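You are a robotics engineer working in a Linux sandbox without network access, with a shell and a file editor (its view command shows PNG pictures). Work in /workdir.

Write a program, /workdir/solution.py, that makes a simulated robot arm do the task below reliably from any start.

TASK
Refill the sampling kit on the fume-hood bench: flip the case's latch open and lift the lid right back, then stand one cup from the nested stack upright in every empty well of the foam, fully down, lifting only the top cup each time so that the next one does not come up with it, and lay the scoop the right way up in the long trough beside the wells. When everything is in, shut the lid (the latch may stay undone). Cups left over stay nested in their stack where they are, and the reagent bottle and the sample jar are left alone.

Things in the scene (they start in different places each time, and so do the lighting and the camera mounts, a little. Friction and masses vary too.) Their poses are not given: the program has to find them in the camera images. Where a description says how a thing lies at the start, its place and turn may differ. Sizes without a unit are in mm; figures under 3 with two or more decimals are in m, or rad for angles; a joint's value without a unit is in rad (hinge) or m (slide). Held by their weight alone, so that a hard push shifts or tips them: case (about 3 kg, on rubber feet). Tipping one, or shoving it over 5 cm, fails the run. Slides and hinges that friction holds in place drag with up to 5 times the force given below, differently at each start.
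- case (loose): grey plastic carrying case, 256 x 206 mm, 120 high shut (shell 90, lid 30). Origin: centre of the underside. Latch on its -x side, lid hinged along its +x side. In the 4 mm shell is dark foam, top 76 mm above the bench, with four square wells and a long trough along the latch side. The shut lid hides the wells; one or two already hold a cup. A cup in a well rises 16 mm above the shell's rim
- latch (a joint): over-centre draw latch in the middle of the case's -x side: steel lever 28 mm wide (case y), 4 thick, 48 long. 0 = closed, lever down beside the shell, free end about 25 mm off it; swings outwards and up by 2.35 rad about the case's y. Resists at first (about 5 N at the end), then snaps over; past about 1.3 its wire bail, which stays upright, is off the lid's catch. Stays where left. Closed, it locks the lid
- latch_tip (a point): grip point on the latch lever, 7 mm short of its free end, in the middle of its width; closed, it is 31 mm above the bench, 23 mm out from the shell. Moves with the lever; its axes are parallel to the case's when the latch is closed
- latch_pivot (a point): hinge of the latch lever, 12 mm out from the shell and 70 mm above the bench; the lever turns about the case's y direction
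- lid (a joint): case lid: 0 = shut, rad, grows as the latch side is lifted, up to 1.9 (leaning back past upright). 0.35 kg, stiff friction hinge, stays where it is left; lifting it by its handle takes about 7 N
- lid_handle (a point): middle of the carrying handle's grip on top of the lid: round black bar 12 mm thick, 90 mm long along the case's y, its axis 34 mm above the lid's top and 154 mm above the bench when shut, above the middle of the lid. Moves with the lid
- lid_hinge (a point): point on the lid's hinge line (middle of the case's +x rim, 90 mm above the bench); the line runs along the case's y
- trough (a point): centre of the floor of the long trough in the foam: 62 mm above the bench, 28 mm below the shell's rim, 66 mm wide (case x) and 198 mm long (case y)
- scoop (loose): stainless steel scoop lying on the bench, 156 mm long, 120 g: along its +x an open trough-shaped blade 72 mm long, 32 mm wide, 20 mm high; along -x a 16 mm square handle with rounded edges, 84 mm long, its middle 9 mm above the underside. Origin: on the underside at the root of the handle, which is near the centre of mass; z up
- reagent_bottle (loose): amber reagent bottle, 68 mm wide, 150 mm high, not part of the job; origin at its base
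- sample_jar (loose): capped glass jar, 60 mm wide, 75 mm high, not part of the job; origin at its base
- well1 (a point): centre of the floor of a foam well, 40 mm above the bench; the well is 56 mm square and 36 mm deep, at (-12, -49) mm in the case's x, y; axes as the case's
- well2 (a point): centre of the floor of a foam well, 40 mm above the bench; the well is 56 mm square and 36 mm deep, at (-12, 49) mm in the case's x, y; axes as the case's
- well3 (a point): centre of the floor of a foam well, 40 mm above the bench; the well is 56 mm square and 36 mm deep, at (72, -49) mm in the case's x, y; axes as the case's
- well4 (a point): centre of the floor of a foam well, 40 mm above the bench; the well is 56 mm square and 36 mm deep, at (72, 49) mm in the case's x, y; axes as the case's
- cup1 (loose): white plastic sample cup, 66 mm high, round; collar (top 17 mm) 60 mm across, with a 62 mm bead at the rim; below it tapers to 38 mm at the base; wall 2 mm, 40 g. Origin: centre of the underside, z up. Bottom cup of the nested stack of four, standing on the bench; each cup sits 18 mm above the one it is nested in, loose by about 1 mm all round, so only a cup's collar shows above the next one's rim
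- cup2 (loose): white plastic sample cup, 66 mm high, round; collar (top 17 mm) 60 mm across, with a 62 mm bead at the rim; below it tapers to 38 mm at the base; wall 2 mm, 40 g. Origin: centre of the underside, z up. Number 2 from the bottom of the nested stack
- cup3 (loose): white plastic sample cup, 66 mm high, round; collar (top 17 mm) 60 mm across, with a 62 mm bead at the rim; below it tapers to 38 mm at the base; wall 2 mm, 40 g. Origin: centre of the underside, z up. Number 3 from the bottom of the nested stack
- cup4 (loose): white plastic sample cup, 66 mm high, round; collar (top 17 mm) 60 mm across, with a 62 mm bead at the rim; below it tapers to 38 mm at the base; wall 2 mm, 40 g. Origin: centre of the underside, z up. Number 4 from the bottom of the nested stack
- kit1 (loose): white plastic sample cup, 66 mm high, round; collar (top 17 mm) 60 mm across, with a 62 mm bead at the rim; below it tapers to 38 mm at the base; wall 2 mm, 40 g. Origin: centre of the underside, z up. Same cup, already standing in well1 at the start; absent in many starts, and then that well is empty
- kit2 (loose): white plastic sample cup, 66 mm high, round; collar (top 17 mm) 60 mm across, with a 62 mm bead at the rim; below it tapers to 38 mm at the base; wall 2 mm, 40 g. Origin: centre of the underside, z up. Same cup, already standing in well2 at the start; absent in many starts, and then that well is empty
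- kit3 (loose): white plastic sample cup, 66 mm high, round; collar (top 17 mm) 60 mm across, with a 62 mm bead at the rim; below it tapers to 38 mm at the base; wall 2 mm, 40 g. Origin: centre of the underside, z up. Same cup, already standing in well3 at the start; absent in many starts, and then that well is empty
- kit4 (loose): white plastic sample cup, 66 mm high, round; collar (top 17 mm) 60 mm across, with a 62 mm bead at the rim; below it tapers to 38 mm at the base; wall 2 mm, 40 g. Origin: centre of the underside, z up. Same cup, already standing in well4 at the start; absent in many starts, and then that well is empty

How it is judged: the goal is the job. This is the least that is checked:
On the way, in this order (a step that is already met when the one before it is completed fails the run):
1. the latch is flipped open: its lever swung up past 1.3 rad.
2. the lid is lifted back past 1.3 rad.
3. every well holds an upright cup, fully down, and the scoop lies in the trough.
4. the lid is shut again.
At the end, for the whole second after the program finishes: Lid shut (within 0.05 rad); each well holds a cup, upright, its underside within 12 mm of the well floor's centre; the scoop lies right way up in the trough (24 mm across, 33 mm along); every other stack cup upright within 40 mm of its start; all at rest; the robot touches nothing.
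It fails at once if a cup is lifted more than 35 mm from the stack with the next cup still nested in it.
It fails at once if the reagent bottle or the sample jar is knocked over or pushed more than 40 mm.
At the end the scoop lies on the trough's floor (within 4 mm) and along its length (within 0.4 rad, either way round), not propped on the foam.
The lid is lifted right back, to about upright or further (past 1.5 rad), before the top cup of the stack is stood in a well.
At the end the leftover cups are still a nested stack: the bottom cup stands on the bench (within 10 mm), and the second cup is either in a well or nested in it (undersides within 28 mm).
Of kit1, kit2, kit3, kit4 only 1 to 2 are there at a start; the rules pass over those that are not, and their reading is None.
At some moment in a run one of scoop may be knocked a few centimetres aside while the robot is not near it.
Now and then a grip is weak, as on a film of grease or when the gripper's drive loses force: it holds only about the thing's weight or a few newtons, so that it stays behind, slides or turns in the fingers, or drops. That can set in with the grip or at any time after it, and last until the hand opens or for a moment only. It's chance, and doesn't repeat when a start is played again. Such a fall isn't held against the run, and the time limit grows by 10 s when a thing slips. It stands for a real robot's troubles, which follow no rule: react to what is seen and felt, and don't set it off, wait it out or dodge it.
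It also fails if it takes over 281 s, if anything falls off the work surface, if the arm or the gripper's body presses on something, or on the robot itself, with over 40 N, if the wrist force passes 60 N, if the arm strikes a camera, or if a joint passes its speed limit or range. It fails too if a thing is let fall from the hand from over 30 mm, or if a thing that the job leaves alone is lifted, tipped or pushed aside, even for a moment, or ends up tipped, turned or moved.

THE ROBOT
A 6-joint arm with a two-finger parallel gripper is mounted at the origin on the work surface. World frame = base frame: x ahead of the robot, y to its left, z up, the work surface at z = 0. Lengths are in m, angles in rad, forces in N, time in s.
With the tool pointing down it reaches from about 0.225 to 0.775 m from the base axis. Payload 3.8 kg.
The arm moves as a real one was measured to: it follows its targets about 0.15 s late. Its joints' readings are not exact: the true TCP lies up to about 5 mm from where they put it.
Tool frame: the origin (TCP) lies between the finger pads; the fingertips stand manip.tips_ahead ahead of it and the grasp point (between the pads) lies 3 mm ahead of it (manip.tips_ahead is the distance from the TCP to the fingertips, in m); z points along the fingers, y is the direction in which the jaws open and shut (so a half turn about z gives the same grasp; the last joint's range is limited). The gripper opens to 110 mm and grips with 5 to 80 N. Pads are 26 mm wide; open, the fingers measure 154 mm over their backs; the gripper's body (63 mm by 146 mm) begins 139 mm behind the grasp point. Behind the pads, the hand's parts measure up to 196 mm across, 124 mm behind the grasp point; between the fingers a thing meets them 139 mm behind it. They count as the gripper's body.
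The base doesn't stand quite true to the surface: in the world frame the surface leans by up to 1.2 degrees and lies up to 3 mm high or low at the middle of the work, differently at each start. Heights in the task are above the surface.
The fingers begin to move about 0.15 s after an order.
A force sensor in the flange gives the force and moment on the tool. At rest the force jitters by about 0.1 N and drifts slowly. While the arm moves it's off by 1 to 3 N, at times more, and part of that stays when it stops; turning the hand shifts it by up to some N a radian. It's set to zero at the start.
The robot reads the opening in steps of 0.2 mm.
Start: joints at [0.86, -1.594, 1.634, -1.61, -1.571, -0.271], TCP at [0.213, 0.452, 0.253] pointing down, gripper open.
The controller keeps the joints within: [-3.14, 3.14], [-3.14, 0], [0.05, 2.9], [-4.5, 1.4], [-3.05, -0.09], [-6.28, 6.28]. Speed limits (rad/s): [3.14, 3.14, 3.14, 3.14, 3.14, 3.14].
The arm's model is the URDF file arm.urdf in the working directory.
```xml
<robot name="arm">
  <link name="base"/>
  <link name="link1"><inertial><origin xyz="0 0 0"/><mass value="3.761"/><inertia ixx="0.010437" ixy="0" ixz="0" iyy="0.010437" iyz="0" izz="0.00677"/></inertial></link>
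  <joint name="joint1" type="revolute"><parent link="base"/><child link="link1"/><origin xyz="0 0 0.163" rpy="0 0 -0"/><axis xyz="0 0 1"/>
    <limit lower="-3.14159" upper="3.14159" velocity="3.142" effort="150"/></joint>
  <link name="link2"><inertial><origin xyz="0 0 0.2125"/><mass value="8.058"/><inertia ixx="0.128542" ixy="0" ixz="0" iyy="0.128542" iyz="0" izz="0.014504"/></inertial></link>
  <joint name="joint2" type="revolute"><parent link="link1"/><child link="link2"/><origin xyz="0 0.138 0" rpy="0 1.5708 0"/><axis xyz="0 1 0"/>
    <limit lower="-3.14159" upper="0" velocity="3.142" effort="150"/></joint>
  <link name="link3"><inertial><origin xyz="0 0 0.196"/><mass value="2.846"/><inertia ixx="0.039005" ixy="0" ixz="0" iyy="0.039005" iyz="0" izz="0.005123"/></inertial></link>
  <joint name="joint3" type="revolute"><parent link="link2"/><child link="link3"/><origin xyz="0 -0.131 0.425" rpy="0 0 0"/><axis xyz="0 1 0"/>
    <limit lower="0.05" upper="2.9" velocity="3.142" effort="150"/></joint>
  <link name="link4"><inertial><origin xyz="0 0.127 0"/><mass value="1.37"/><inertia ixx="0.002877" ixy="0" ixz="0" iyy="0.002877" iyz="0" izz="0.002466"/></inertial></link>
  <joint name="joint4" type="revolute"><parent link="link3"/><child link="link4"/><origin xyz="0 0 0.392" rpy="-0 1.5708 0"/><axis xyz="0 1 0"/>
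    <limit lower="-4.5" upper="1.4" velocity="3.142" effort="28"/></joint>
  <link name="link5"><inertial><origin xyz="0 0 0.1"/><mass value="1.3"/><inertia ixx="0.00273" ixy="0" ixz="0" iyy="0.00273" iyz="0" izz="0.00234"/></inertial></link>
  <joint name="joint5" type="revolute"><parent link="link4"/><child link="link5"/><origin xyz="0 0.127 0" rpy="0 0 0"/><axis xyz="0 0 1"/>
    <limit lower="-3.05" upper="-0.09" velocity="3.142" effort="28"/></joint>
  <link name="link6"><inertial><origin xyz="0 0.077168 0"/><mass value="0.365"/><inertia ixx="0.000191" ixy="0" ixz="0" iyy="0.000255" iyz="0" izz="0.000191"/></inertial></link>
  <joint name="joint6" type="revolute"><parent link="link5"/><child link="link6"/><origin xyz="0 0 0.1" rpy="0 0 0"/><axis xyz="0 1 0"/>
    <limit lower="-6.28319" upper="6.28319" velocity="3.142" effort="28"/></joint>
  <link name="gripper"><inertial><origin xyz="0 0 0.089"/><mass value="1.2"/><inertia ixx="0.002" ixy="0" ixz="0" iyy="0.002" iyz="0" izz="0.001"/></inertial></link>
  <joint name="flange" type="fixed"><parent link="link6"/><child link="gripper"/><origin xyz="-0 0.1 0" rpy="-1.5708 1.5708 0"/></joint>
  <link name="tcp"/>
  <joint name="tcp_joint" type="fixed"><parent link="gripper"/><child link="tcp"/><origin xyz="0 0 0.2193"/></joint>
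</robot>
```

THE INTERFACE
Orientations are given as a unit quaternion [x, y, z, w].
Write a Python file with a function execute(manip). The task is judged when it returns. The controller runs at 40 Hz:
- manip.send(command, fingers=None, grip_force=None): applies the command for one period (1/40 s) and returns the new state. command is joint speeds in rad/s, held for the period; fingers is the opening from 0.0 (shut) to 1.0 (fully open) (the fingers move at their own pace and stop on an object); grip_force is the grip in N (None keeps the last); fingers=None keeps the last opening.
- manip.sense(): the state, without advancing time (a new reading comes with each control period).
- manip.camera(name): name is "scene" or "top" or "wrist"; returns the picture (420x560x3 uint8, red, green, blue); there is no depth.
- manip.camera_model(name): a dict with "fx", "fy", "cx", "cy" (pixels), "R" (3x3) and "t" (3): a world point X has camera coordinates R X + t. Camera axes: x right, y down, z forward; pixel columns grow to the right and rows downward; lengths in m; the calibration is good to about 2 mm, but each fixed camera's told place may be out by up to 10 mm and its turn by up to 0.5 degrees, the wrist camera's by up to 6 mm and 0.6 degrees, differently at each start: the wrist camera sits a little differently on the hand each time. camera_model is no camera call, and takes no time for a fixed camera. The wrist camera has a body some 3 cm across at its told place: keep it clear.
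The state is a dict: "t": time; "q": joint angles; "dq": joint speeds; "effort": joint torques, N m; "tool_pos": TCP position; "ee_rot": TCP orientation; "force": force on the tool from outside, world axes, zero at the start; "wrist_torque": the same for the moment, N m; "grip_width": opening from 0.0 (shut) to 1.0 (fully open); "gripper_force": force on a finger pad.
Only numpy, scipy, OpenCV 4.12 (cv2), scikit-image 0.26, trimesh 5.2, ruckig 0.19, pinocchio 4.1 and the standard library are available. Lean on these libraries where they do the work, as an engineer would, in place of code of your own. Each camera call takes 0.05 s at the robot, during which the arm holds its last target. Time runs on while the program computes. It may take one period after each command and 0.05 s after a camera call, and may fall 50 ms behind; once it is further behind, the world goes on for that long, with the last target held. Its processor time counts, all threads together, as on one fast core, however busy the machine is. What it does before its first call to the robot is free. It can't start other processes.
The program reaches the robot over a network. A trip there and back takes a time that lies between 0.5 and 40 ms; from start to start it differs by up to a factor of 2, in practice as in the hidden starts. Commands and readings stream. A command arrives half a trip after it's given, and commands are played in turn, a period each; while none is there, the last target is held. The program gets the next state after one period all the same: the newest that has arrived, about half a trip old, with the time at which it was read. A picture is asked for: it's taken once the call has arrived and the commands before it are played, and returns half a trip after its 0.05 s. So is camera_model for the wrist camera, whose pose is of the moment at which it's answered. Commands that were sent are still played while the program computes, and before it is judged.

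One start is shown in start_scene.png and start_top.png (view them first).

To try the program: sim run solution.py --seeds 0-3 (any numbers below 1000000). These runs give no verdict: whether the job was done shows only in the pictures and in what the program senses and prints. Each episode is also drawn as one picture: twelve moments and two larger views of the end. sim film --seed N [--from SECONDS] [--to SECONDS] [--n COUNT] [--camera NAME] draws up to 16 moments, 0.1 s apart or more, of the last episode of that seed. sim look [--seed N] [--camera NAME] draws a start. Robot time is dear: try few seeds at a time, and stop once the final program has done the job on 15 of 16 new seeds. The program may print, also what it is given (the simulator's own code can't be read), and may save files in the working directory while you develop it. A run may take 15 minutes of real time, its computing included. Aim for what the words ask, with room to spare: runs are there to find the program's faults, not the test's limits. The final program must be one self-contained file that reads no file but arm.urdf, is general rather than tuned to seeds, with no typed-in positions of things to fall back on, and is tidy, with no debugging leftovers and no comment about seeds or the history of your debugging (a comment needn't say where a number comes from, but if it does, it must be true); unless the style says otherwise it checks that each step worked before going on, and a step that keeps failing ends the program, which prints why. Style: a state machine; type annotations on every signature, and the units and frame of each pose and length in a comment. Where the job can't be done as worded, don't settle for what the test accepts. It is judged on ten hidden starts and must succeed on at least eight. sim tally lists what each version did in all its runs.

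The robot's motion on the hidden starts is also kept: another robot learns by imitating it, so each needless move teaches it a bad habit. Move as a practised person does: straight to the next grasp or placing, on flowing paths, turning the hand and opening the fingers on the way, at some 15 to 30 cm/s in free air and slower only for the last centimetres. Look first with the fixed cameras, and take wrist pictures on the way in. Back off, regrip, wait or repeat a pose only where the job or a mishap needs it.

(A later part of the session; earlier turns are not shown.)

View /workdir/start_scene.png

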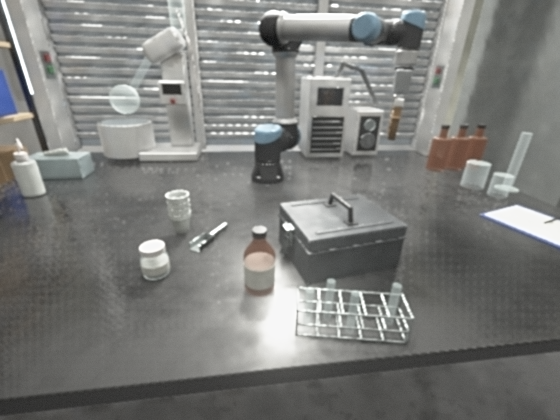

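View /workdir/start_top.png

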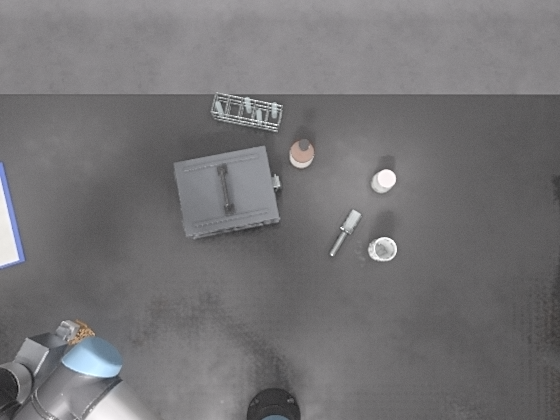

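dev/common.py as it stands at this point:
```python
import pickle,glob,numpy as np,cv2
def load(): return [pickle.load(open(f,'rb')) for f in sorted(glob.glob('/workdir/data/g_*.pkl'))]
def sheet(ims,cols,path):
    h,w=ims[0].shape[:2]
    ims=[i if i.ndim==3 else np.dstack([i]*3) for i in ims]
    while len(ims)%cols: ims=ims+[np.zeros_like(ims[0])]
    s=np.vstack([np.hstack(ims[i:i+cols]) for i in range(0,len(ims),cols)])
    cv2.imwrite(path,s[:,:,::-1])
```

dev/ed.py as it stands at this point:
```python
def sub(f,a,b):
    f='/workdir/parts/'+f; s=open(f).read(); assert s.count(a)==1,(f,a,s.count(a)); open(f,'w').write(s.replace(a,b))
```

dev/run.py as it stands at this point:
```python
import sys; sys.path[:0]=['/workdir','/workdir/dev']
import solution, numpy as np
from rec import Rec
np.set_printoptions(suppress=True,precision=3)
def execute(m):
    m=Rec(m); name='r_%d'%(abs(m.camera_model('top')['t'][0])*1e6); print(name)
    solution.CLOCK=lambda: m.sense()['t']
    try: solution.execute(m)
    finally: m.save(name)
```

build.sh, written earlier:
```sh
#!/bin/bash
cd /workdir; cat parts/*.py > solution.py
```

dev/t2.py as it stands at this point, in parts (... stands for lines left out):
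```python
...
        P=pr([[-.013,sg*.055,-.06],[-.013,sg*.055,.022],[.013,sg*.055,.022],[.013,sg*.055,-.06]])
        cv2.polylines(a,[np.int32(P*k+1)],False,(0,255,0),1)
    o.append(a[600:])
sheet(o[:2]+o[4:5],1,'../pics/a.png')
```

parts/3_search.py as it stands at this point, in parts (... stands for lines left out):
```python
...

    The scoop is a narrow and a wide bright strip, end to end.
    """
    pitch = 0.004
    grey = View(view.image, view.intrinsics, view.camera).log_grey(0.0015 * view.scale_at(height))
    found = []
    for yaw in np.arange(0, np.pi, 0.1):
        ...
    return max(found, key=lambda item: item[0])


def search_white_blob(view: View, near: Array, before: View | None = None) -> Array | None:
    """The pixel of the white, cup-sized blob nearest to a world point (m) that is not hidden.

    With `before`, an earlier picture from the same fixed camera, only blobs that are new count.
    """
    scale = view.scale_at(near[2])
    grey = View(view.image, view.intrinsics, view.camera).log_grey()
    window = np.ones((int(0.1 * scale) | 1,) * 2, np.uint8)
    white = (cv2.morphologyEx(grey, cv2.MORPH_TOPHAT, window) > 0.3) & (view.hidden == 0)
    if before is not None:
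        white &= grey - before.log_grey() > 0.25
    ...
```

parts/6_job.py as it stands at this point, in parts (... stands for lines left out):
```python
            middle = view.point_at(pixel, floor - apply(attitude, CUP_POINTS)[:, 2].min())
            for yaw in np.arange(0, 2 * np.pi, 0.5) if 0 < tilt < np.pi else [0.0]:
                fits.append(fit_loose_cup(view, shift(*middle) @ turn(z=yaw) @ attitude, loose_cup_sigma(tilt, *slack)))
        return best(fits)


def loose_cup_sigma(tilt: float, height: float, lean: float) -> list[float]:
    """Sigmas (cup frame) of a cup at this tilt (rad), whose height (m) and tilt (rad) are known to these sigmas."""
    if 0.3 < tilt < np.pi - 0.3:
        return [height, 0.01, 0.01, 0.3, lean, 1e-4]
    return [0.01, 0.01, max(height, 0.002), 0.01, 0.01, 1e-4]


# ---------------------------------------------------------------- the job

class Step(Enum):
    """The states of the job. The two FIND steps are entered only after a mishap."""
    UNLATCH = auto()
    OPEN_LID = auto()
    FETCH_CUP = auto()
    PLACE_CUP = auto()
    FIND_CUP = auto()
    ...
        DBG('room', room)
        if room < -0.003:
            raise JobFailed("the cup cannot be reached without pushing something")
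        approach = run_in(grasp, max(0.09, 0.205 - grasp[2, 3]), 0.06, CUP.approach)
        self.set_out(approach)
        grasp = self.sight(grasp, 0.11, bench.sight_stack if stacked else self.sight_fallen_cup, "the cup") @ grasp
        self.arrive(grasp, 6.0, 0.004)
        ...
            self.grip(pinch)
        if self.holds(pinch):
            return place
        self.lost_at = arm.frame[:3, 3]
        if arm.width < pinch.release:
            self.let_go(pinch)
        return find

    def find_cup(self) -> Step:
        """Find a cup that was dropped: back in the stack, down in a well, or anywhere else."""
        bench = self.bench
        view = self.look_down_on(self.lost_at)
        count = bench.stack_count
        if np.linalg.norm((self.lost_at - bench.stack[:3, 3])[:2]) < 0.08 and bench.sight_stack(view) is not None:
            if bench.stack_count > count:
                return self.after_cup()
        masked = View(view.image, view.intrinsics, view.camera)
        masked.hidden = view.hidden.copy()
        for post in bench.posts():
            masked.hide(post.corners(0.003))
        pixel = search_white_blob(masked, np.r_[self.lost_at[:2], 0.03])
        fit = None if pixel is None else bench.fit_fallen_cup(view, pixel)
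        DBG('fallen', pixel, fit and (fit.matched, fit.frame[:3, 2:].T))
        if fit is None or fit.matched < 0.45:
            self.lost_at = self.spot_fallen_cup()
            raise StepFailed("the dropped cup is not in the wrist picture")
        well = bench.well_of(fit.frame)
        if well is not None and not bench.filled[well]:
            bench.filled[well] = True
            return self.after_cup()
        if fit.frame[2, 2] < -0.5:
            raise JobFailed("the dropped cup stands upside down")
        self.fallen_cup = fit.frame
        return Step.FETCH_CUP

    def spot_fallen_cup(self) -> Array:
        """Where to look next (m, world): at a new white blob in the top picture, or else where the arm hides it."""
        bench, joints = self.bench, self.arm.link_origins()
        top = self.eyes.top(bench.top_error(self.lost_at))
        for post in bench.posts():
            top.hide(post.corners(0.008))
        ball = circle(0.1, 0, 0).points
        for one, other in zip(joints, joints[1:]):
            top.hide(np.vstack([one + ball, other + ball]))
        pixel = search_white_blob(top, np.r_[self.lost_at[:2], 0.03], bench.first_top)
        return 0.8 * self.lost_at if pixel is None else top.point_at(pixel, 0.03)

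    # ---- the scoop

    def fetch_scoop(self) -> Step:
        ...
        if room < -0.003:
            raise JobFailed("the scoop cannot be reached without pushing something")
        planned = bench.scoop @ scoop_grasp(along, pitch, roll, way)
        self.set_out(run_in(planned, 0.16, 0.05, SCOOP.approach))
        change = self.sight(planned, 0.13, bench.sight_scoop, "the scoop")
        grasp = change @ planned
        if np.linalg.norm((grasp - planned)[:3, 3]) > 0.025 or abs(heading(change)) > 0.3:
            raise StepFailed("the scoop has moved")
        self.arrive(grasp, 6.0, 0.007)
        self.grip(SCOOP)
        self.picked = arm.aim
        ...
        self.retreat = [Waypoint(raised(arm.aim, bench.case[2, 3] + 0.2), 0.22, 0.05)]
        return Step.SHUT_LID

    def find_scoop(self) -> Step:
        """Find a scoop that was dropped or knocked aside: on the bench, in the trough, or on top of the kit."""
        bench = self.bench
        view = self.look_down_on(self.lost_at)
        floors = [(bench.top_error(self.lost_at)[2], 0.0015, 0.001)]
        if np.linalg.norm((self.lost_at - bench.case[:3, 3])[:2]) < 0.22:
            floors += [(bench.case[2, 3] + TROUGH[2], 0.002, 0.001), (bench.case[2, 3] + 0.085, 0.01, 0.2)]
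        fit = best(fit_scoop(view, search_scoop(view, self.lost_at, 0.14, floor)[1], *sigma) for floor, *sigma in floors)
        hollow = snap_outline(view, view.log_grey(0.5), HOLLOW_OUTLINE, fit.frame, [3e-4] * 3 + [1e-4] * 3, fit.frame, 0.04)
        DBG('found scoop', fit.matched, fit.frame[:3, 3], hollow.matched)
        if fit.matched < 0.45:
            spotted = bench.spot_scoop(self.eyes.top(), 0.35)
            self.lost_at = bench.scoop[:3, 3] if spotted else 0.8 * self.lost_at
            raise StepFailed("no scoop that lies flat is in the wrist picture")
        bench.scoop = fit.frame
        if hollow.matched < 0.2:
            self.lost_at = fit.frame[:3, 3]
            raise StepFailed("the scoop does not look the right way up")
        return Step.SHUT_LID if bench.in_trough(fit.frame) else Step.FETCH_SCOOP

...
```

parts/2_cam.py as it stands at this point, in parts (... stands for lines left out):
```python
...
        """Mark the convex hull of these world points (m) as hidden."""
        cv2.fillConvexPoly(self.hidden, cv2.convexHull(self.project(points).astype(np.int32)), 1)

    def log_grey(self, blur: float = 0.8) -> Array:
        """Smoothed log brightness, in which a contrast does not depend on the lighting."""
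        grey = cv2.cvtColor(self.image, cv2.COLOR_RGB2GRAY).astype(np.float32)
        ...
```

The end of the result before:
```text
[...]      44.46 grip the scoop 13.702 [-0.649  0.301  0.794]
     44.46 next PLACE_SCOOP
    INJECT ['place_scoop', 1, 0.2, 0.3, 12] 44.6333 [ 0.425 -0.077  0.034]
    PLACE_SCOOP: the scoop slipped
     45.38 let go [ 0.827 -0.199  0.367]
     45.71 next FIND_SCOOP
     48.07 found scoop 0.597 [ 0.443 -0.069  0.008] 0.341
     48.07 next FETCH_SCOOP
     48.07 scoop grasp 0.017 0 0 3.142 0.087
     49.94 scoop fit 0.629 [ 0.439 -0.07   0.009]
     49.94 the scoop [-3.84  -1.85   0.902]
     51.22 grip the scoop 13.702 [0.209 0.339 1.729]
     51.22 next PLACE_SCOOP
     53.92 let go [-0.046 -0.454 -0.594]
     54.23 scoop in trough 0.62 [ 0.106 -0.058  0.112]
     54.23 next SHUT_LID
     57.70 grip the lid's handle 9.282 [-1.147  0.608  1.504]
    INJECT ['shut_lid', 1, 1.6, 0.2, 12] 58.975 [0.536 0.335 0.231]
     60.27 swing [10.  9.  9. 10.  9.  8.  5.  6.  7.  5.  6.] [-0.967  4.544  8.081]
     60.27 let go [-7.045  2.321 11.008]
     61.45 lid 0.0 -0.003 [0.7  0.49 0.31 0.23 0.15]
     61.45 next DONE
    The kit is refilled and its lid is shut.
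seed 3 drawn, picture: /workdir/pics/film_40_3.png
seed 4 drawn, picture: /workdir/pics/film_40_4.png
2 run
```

```bash
cd /workdir/dev; python3 -c "
from common import *
r=pickle.load(open('../data/i_11411.pkl','rb')); P=r['pics']
sel=[p for p in P if 22<p['b']['t']<29 or 48<p['b']['t']<57]
r=pickle.load(open('../data/i_5394.pkl','rb')); P=r['pics']
sel+=[p for p in P if 6<p['b']['t']<7 or 26.5<p['b']['t']<34]
sheet([cv2.putText(p['im'].copy(),'%.1f'%p['b']['t'],(5,20),0,.7,(255,255,0),2) for p in sel],4,'../pics/a.png')"
```

View /workdir/pics/a.png

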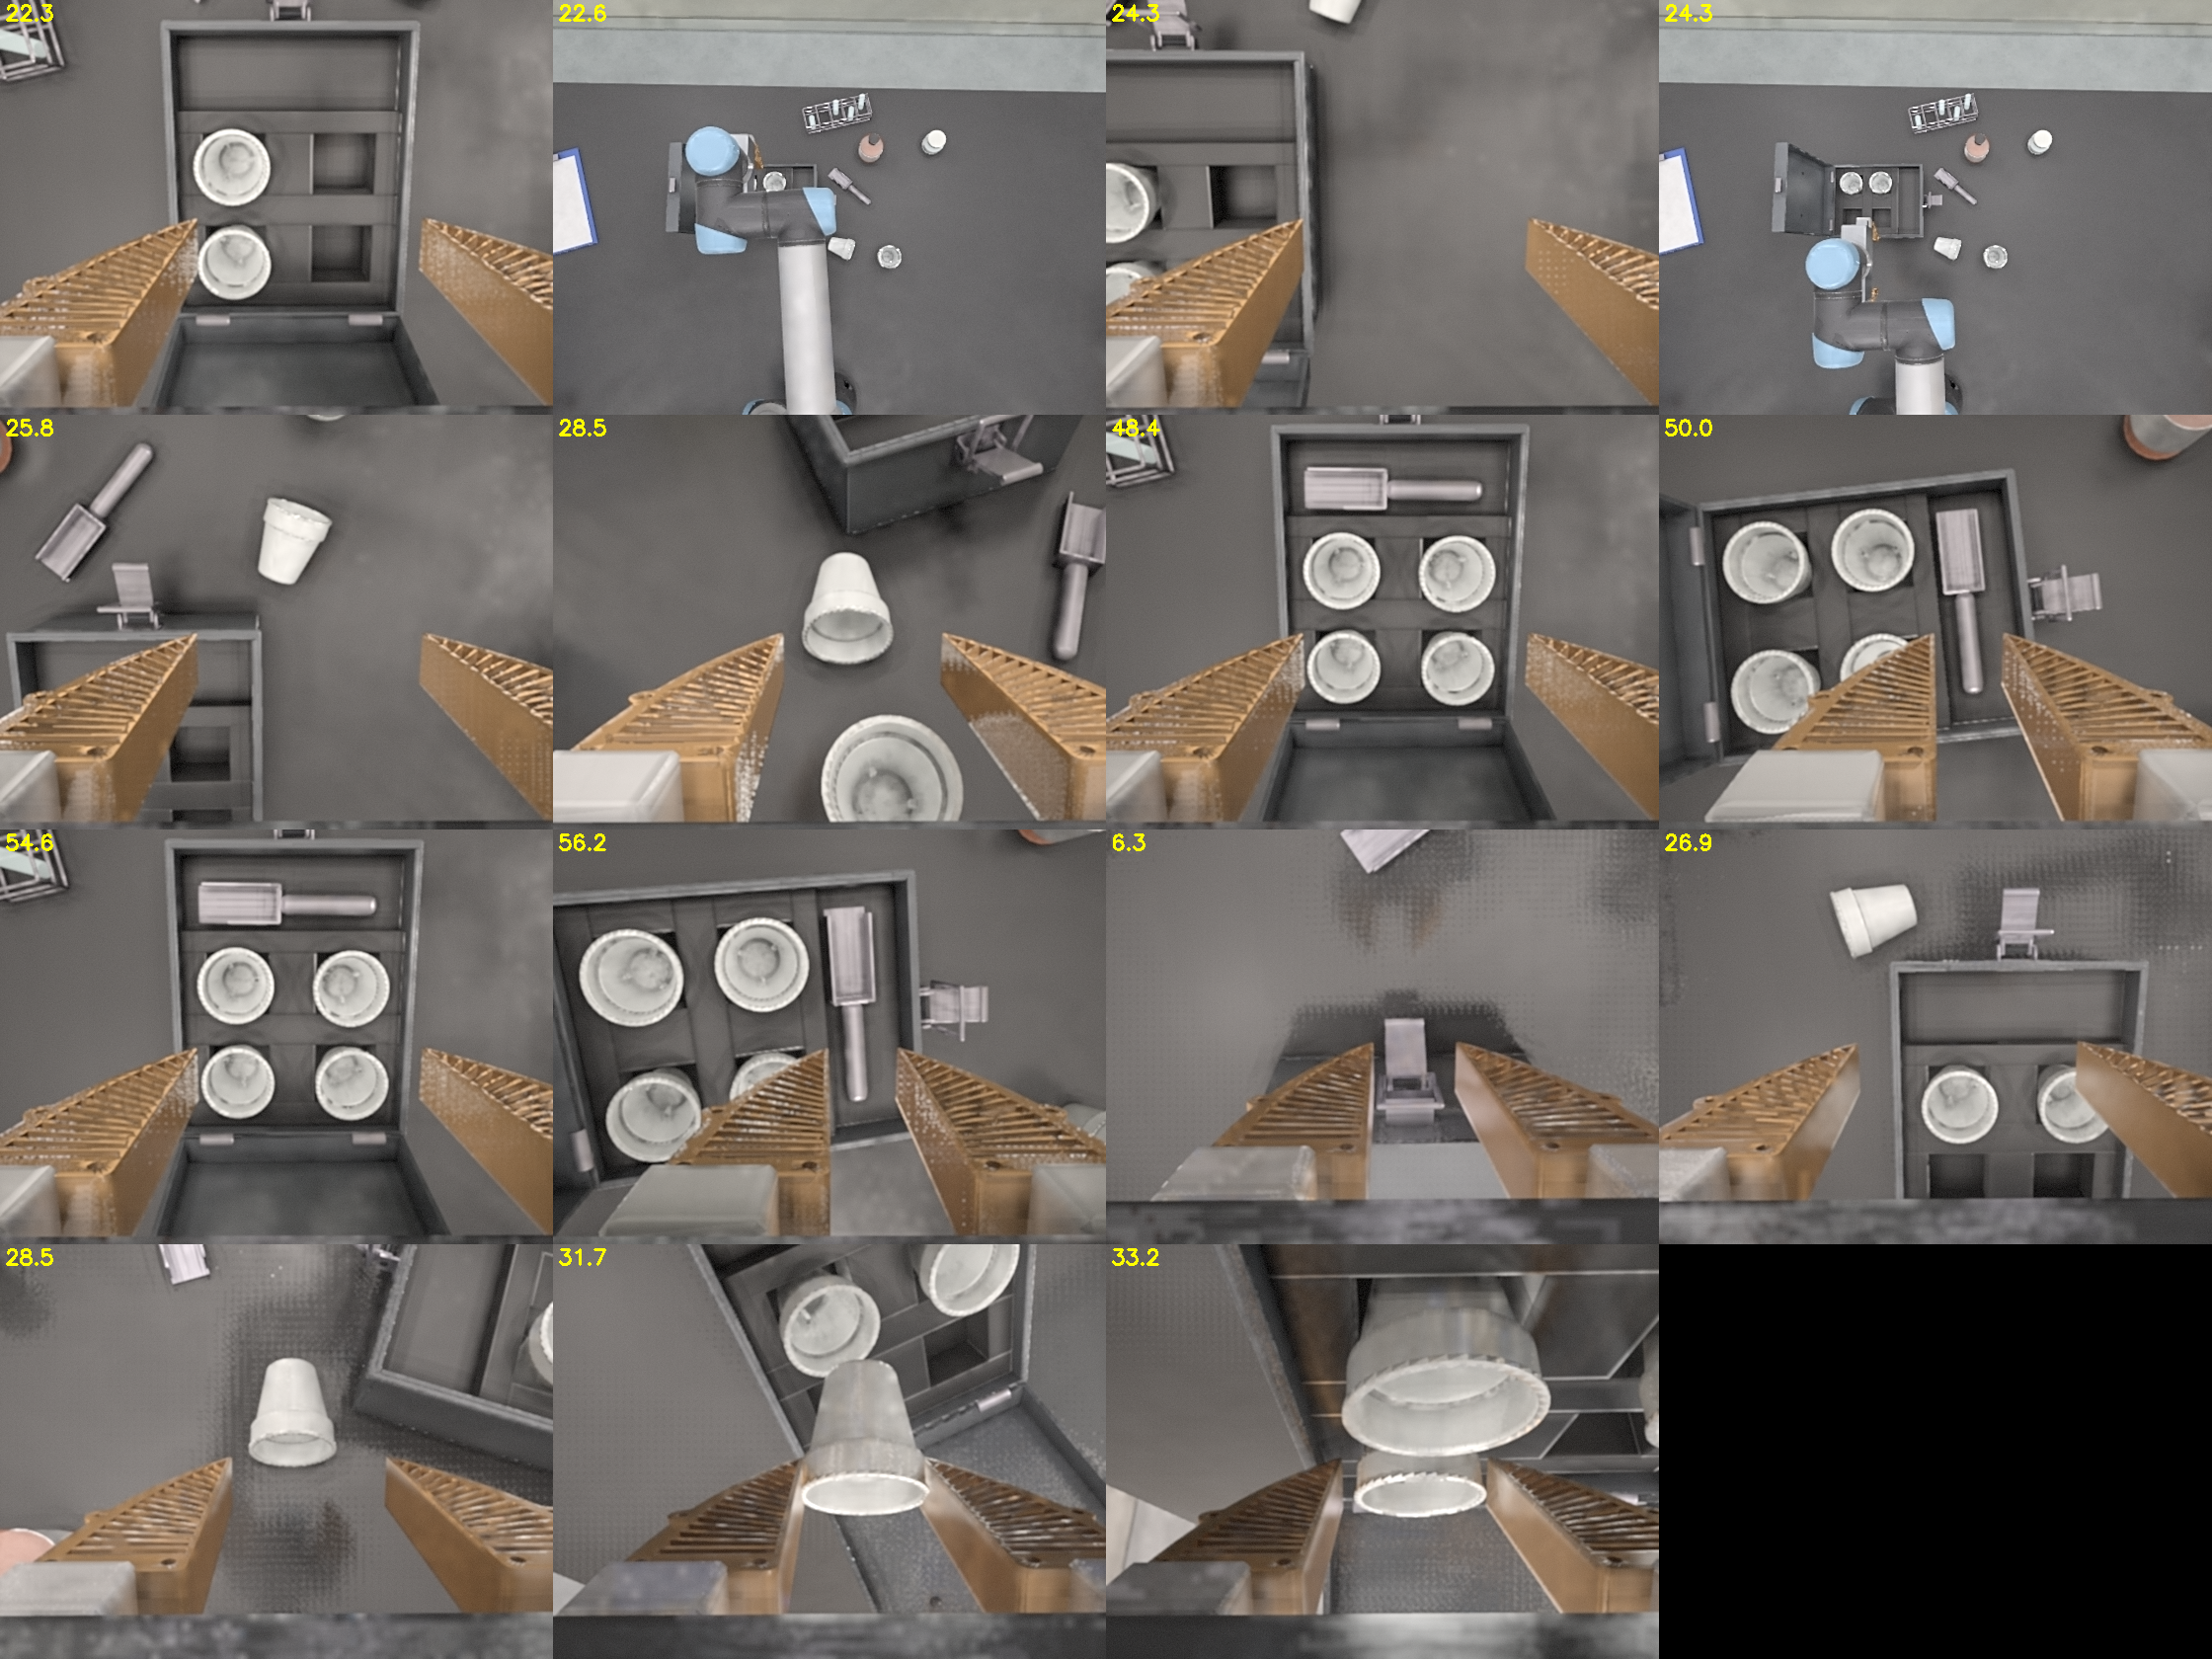

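```bash
cd /workdir/dev; python3 - <<'E'
from ed import sub
sub('3_search.py','''    white = (cv2.morphologyEx(grey, cv2.MORPH_TOPHAT, window) > 0.3) & (view.hidden == 0)''','''    white = (cv2.morphologyEx(grey, cv2.MORPH_TOPHAT, window) > 0.3) & (grey > np.median(grey) + 0.25) & (view.hidden == 0)''')
s=open('../parts/6_job.py').read()
a=s.index('    def find_cup('); b=s.index('    # ---- the scoop')
s=s[:a]+'''    def find_cup(self) -> Step:
        """Find a cup that was dropped: back in the stack, down in a well, or anywhere else."""
        bench, count = self.bench, self.bench.stack_count
        if np.linalg.norm((self.lost_at - bench.stack[:3, 3])[:2]) < 0.04:
            self.back_off(CUP, max(0.11 - self.arm.distance_to(bench.stack), 0.0))
            bench.sight_stack(self.eyes.wrist())
            if bench.stack_count > count:
                return self.after_cup()
        spot = self.spot_fallen_cup()
        place = self.lost_at if spot is None else spot
        view = self.look_down_on(place)
        pixel = search_white_blob(view, np.r_[place[:2], 0.03], [post.corners(0.003) for post in bench.posts()])
        fit = None if pixel is None else bench.fit_fallen_cup(view, pixel)
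        DBG('fallen', spot, pixel, fit and (fit.matched, fit.frame[:3, 2:].T))
        if fit is None or fit.matched < 0.48:
            self.lost_at = 0.8 * self.lost_at
            raise StepFailed("the dropped cup is not in the wrist picture")
        well = bench.well_of(fit.frame)
        if well is not None and not bench.filled[well]:
            bench.filled[well] = True
            return self.after_cup()
        if fit.frame[2, 2] < -0.5:
            raise JobFailed("the dropped cup stands upside down")
        self.fallen_cup = fit.frame
        return Step.FETCH_CUP

    def spot_fallen_cup(self) -> Array | None:
        """The place (m, world) of a white blob that is new in the top picture and is not the arm."""
        bench, joints = self.bench, self.arm.link_origins()
        top = self.eyes.top(bench.top_error(self.lost_at))
        known = [post.corners(0.008) for post in bench.posts()]
        for one, other, radius in zip(joints, joints[1:], (0.08, 0.07, 0.06, 0.06, 0.06, 0.09)):
            disc = circle(radius, 0, 0).points
            known.append(np.vstack([one + disc, other + disc]))
        pixel = search_white_blob(top, np.r_[self.lost_at[:2], 0.03], known, bench.first_top)
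        return None if pixel is None else top.point_at(pixel, 0.03)

'''+s[b:]
a=s.index('    def find_scoop('); b=s.index('def DBG')
s=s[:a]+'''    def find_scoop(self) -> Step:
        """Find a scoop that was dropped or knocked aside: on the bench, in the trough, or on top of the kit."""
        bench = self.bench
        view = self.look_down_on(self.lost_at)
        scoop = bench.fit_fallen_scoop(view, self.lost_at)
        if scoop is None:
            spotted = bench.spot_scoop(self.eyes.top(), 0.35)
            self.lost_at = bench.scoop[:3, 3] if spotted else 0.8 * self.lost_at
            raise StepFailed("no scoop that lies flat is in the wrist picture")
        bench.scoop, self.lost_at = scoop, scoop[:3, 3]
        hollow = snap_outline(view, view.log_grey(0.5), HOLLOW_OUTLINE, scoop, [3e-4] * 3 + [1e-4] * 3, scoop, 0.04)
        DBG('found scoop', scoop[:3, 3], hollow.matched)
        if hollow.matched < 0.2:
            raise StepFailed("the scoop does not look the right way up")
        return Step.SHUT_LID if bench.in_trough(scoop) else Step.FETCH_SCOOP


'''+s[b:]
open('../parts/6_job.py','w').write(s)
sub('6_job.py','''        return best(fits)


def loose''','''        return best(fits)

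    def fit_fallen_scoop(self, view: View, near: Array) -> Frame | None:
        """The scoop's frame (world) near a place (m) in a wrist view: in the trough, on the bench or on the kit."""
        ground = self.case[2, 3]
        rests = ((ground + TROUGH[2], (0.001, 0.001), self.in_trough),
                 (self.top_error(near)[2], (0.0015, 0.001), lambda scoop: not self.over_case(scoop[:3, 3])),
                 (ground + SHELL_TOP, (0.006, 0.15), lambda scoop: self.over_case(scoop[:3, 3])))
        for floor, sigma, fits_there in rests:
            fit = fit_scoop(view, search_scoop(view, near, 0.14, floor)[1], *sigma)
            DBG('scoop?', floor, fit.matched, fits_there(fit.frame))
            if fit.matched > 0.42 and fits_there(fit.frame):
                return fit.frame
        return None


def loose''')
sub('3_search.py','''def search_white_blob(view: View, near: Array, before: View | None = None) -> Array | None:
    """The pixel of the white, cup-sized blob nearest to a world point (m) that is not hidden.

    With `before`, an earlier picture from the same fixed camera, only blobs that are new count.
    """
    scale = view.scale_at(near[2])
    grey = View(view.image, view.intrinsics, view.camera).log_grey()
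''','''def search_white_blob(view: View, near: Array, known: Sequence[Array], before: View | None = None) -> Array | None:
    """The pixel of the white, cup-sized blob nearest to a world point (m).

    known holds the world points (m) of each thing that is to be passed over. With `before`, an earlier picture
    from the same fixed camera, only blobs that are new count.
    """
    scale, bare = view.scale_at(near[2]), view.bare()
    grey = bare.log_grey()
    for points in known:
        bare.hide(points)
''')
sub('3_search.py','''    white = (cv2.morphologyEx(grey, cv2.MORPH_TOPHAT, window) > 0.3) & (grey > np.median(grey) + 0.25) & (view.hidden == 0)''','''    white = (cv2.morphologyEx(grey, cv2.MORPH_TOPHAT, window) > 0.3) & (grey > np.median(grey) + 0.25)
    white &= (view.hidden | bare.hidden) == 0''')
sub('3_search.py','''    pitch = 0.004
    grey = View(view.image, view.intrinsics, view.camera).log_grey(0.0015 * view.scale_at(height))''','''    pitch, grey = 0.004, view.bare().log_grey(0.0015 * view.scale_at(height))''')
sub('2_cam.py','''    def log_grey(''','''    def bare(self) -> View:
        """The same view with nothing hidden."""
        return View(self.image, self.intrinsics, self.camera)

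    def log_grey(''')
sub('6_job.py','''        self.lost_at = arm.frame[:3, 3]
        if arm.width < pinch.release:
            self.let_go(pinch)
        return find
''','''        self.lost_at = arm.frame[:3, 3]
        if pinch is SCOOP and arm.distance_to(self.picked) < 0.05:
            self.back_off(SCOOP, 0.13 - arm.distance_to(self.picked))
            return Step.FETCH_SCOOP
        self.back_off(pinch, 0.0)
        return find
''')
sub('6_job.py','''        self.set_out(run_in(planned, 0.16, 0.05, SCOOP.approach))''','''        doubt = 0.015 if bench.over_case(bench.scoop[:3, 3]) else 0.0  # m: on top of the kit, feel for the height
        planned = backed(planned, -doubt)
        self.set_out(run_in(planned, min(0.16, arm.distance_to(planned)), 0.05, SCOOP.approach))''')
sub('6_job.py','self.arrive(grasp, 6.0, 0.007)','self.arrive(grasp, 6.0, 0.007 + 2 * doubt)')
sub('6_job.py','''        approach = run_in(grasp, max(0.09, 0.205 - grasp[2, 3]), 0.06, CUP.approach)
        self.set_out(approach)''','''        self.set_out(run_in(grasp, min(max(0.09, 0.205 - grasp[2, 3]), arm.distance_to(grasp)), 0.06, CUP.approach))''')
E
cd ..; ./build.sh; sim run dev/run.py --seeds 129,176,174,158 2>&1 | grep -v -e next -e 'case fit'
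```

```text
seed 129: ran (18.09 s, 0.12 s of it while the program computed)
  peaks (forces smoothed over 0.04 s; joint_speed as a share of its limit): {'wrist_N': 9.4, 'joint_speed': 0.24}
  printed:
    r_21696
      0.23 LidGrip(widest=1.8, lean=0.25, side=1)
      0.23 latch roll -0.42 0.015
      2.41 the case [ 4.482 -6.096  6.874]
      3.56 the latch [-0.549 -1.005 -0.105]
      4.58 grip the latch 33.37 [ 8.042 -1.014  5.529]
    UNLATCH: the fingers closed to 33 mm on the latch
      6.27 latch [0.62 0.16 0.05 0.04 0.04]
      6.27 latch roll -0.42 0.013
      7.59 grip the latch 33.37 [ 8.455 -2.813  3.846]
    UNLATCH: the fingers closed to 33 mm on the latch
      9.27 latch [0.52 0.3  0.07 0.06 0.05]
      9.27 latch roll -0.42 0.013
     10.59 grip the latch 33.37 [ 9.005 -2.014  2.484]
    UNLATCH: the fingers closed to 33 mm on the latch
     12.27 latch [0.55 0.09 0.06 0.08 0.04]
     12.27 latch roll -0.42 0.013
     13.59 grip the latch 33.37 [ 7.435 -0.467  1.192]
    UNLATCH: the fingers closed to 33 mm on the latch
     15.27 latch [0.49 0.07 0.05 0.04 0.02]
     15.27 latch roll -0.42 0.013
     16.59 grip the latch 33.37 [ 8.09  -1.927  1.316]
    UNLATCH: the fingers closed to 33 mm on the latch
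    Stopped: UNLATCH failed 5 times, the last because the fingers closed to 33 mm on the latch
seed 176: ran (43.08 s, 0.33 s of it while the program computed)
  peaks (forces smoothed over 0.04 s; joint_speed as a share of its limit): {'wrist_N': 17.53, 'joint_speed': 0.66}
  printed:
    r_43505
      0.19 LidGrip(widest=1.8, lean=0.25, side=1)
      0.19 latch roll -0.3 0.016
      2.22 the case [-2.371  6.11  -0.927]
      3.34 the latch [-0.796 -0.879 -0.066]
      4.39 grip the latch 30.939 [3.757 0.415 2.339]
      5.62 let go [ -2.182 -10.45   -1.675]
      7.35 the lid [-0.31   1.032  1.06 ]
      8.43 grip the lid's handle 9.061 [-2.075  1.947  1.727]
     10.55 swing [ 4.  4. 14. 12. 13. 13. 15. 18. 17. 17. 14.] [2.813 1.482 4.133]
     10.55 let go [ 7.441 -3.264  7.649]
     10.85 room 0.15
     14.47 rim fit 0.933 [ 0.498 -0.353  0.13 ]
     14.47 the cup [ 0.602  0.517 11.065]
     15.35 wells [ 0.686 -0.123 -0.172 -0.093]
     15.65 grip the cup 58.564 [-0.712  0.352 -0.027]
     15.70 depth 8.875 0.617
     18.16 the well [ 1.577 11.224  0.458]
     19.31 let go [ 0.372 -0.476  0.034]
     19.63 cup in well 0.733 [-2.174 -0.591  0.822]
     19.63 room 0.145
     22.03 rim fit 0.933 [ 0.499 -0.353  0.113]
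     22.03 the cup [ 1.056 -0.319  1.633]
     23.26 grip the cup 57.459 [0.375 0.706 0.816]
     23.32 depth 8.612 0.644
     25.84 the well [ 0.02  -3.893 -0.018]
     26.77 let go [ 0.028 -0.511 -0.014]
     27.09 cup in well 0.742 [-1.191  0.282  2.381]
     27.09 room 0.137
     29.34 rim fit 0.811 [ 0.5   -0.354  0.095]
     29.34 the cup [ 0.2   -0.778 -0.308]
     30.30 scoop top 1.166 [-46.816  44.097   4.094]
     30.60 grip the cup 58.343 [0.491 0.701 0.755]
     30.65 depth 8.156 0.694
     33.10 the well [-0.767  1.052  0.053]
     34.02 let go [ 0.183 -0.345 -1.229]
     34.35 cup in well 0.744 [-1.866 -0.368  1.288]
     34.41 scoop top 0.612 [-110.189  200.694   -1.094]
     34.48 scoop grasp 0.017 0.35 -0.35 0.0 0.001
     34.80 scoop fit 0.358 [ 0.501 -0.016  0.003]
     35.15 scoop fit 0.588 [ 0.521 -0.03   0.003]
     35.15 the scoop [ 3.873 -0.031  0.012]
     38.02 grip the scoop 1.326 [ 0.088 -1.427  4.468]
    FETCH_SCOOP: the fingers closed to 1 mm on the scoop
     38.23 let go [-0.035 -1.569  5.06 ]
     41.60 scoop? 0.062 0.399 False
     41.65 scoop? 0.003 0.621 True
     41.65 found scoop [ 0.516 -0.018  0.003] 0.722
     41.72 scoop grasp 0.017 0.35 -0.35 0.0 -0.01
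    Stopped: the scoop cannot be reached without pushing something
seed 174: ran (47.48 s, 0.53 s of it while the program computed)
  peaks (forces smoothed over 0.04 s; joint_speed as a share of its limit): {'wrist_N': 14.16, 'joint_speed': 0.61}
  printed:
    r_9970
      0.18 LidGrip(widest=1.8, lean=0.25, side=1)
      0.18 latch roll 0 0.116
      1.91 the case [ 4.404 10.378 -1.211]
      3.06 the latch [-0.574 -3.208 -0.28 ]
      4.13 grip the latch 25.635 [-6.059 -0.544  4.299]
      5.36 let go [-3.298 -9.937 -1.093]
      7.12 the lid [-0.459  1.652 -0.74 ]
      8.22 grip the lid's handle 9.061 [-0.578 -3.161  0.042]
     10.32 swing [ 1.  4. 12. 13. 11. 10.  9.  9. 10. 12. 11.] [1.498 0.12  2.948]
     10.32 let go [4.612 0.735 6.216]
     10.62 room 0.167
     13.89 rim fit 0.922 [ 0.433 -0.197  0.128]
     13.89 the cup [ 0.571 -9.423  9.45 ]
     14.87 wells [-0.305 -0.242  0.597  0.6  ]
     15.17 grip the cup 57.901 [0.421 0.165 0.381]
     15.22 depth 10.262 0.729
    PLACE_CUP: the grip on the cup faded
     15.55 let go [-0.015  0.048 -0.505]
     16.15 grip the cup 56.133 [-0.108 -0.038  0.68 ]
     18.30 the well [4.23  0.493 1.273]
     19.38 let go [-0.578 -0.56  -0.629]
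     19.73 cup in well 0.8 [-1.301  0.117  2.043]
     19.73 room 0.177
     21.75 rim fit 0.967 [ 0.435 -0.198  0.111]
     21.75 the cup [ 1.599 -0.856  1.14 ]
     22.68 scoop top 0.762 [-1.478 -7.125  4.507]
     22.98 grip the cup 55.912 [-0.396  0.237  0.25 ]
     23.03 depth 9.997 0.86
     25.18 the well [-0.571  1.561  1.036]
     26.26 let go [ 0.728 -0.156 -0.907]
     26.62 cup in well 0.789 [-0.239  1.005  1.561]
     26.67 scoop top 0.809 [-1.478 -7.125  4.507]
     26.72 scoop grasp 0.017 0.35 0.35 3.142 0.002
     28.67 scoop fit 0.486 [ 0.563 -0.019  0.004]
     28.67 the scoop [ 2.887 -0.359  0.386]
     29.97 grip the scoop 1.989 [ 0.041  0.025 -0.122]
    FETCH_SCOOP: the fingers closed to 2 mm on the scoop
     30.17 let go [-0.038 -0.01  -0.086]
     33.72 scoop? 0.063 0.395 False
     33.72 scoop? 0.003 0.492 True
     33.72 found scoop [ 0.567 -0.011  0.003] 0.472
     33.82 scoop grasp 0.017 0.35 0.18 3.142 0.008
     35.40 scoop fit 0.629 [ 0.563 -0.012  0.004]
     35.40 the scoop [-4.592 -1.27   0.607]
     36.73 grip the scoop 1.326 [-0.166 -0.795  0.519]
    FETCH_SCOOP: the fingers closed to 1 mm on the scoop
     36.92 let go [-0.396 -0.411 -0.276]
     40.33 scoop? 0.063 0.262 False
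     40.33 scoop? 0.003 0.356 True
     40.39 scoop? 0.091 0.269 False
     40.44 scoop top 0.751 [-42.855 335.898  -2.97 ]
    FIND_SCOOP: no scoop that lies flat is in the wrist picture
     41.83 scoop? 0.063 0.261 False
     41.83 scoop? 0.003 0.417 True
     41.88 scoop? 0.091 0.273 False
     41.93 scoop top 0.746 [-42.855 335.898  -2.97 ]
    FIND_SCOOP: no scoop that lies flat is in the wrist picture
     43.23 scoop? 0.063 0.265 False
     43.23 scoop? 0.004 0.276 False
     43.30 scoop? 0.091 0.237 False
     43.35 scoop top 0.761 [-42.855 335.898  -2.97 ]
    FIND_SCOOP: no scoop that lies flat is in the wrist picture
     44.58 scoop? 0.063 0.0 False
     44.63 scoop? 0.004 0.0 True
     44.63 scoop? 0.091 0.0 True
     44.68 scoop top 0.767 [-42.855 335.898  -2.97 ]
    FIND_SCOOP: no scoop that lies flat is in the wrist picture
     45.86 scoop? 0.063 0.0 False
     45.86 scoop? 0.004 0.033 True
     45.92 scoop? 0.091 0.0 True
     45.98 scoop top 0.778 [-46.854 335.895  -2.967]
    FIND_SCOOP: no scoop that lies flat is in the wrist picture
    Stopped: FIND_SCOOP failed 5 times, the last because no scoop that lies flat is in the wrist picture
seed 158: ran (44.48 s, 0.23 s of it while the program computed)
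  peaks (forces smoothed over 0.04 s; joint_speed as a share of its limit): {'wrist_N': 31.62, 'joint_speed': 0.52}
  printed:
    r_19529
      0.23 LidGrip(widest=1.8, lean=0.25, side=1)
      0.23 latch roll 0 0.039
      2.27 the case [6.466 3.536 3.398]
      3.42 the latch [-1.238  0.387  0.228]
      4.49 grip the latch 25.635 [ 4.931  0.147 -2.021]
      5.72 let go [-0.152 -9.911 -0.183]
      7.47 the lid [-0.253  0.867 -2.326]
      8.57 grip the lid's handle 9.061 [-1.043  2.022  1.928]
     10.68 swing [ 1.  1. 15. 13. 13. 14. 14. 15. 13. 12.  9.] [2.531 0.208 3.709]
     10.68 let go [ 4.096 -1.873  5.324]
     10.97 room 0.079
     14.00 rim fit 0.889 [ 0.511 -0.2    0.13 ]
     14.00 the cup [3.929 0.292 6.525]
     14.88 wells [ 0.584  0.024 -0.057 -0.073]
     15.18 grip the cup 58.343 [-0.506  1.47  -0.764]
     15.23 depth 9.331 0.83
     16.97 the well [0.726 8.879 3.258]
     18.09 let go [-0.53  -0.459 -0.253]
     18.42 cup in well 0.756 [-0.3   -0.003  2.093]
     18.42 room 0.087
     20.07 rim fit 0.867 [ 0.511 -0.202  0.113]
     20.07 the cup [ 0.728 -2.274  1.112]
     21.30 grip the cup 58.343 [-0.599  0.896  0.146]
     21.36 depth 9.348 0.862
     23.06 the well [ 0.498 -3.787  0.407]
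     24.01 let go [-0.241 -0.739 -0.97 ]
     24.33 cup in well 0.8 [-0.202 -0.029  1.595]
     24.33 room 0.086
     25.77 rim fit 0.856 [ 0.511 -0.2    0.094]
     25.77 the cup [-0.386  1.494 -0.682]
     26.72 scoop top 0.71 [ 0.774 -0.816  3.915]
     27.02 grip the cup 57.901 [0.662 0.041 0.052]
     27.07 depth 9.383 0.778
     28.80 the well [-0.989  0.893 -0.177]
     29.73 let go [ 0.292 -0.075  0.063]
     30.06 cup in well 0.733 [-0.74  -0.346  1.695]
     30.11 scoop top 0.699 [ 0.774 -0.816  3.915]
     30.11 scoop grasp 0.017 0.35 0.18 3.142 0.014
     31.84 scoop fit 0.407 [ 0.599 -0.101  0.004]
     31.84 the scoop [-1.169  2.035  0.423]
     33.14 grip the scoop 13.481 [0.45  0.466 1.669]
     35.49 let go [ 0.305 -0.502 -0.47 ]
     35.79 scoop in trough 0.588 [ 0.429 -1.822  0.078]
     39.32 grip the lid's handle 9.061 [-2.806 -0.648  2.974]
     41.89 swing [11.  8.  7.  7.  8.  7.  8.  7.  6.  7.  8.] [-0.913  3.642  7.613]
     41.89 let go [-9.989  3.383 18.881]
     43.13 lid 0.0 0.007 [0.66 0.47 0.46 0.1  0.04]
    The kit is refilled and its lid is shut.
seed 129 drawn, picture: /workdir/pics/film_44_129.png
seed 158 drawn, picture: /workdir/pics/film_44_158.png
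seed 174 drawn, picture: /workdir/pics/film_44_174.png
seed 176 drawn, picture: /workdir/pics/film_44_176.png
4 run
```

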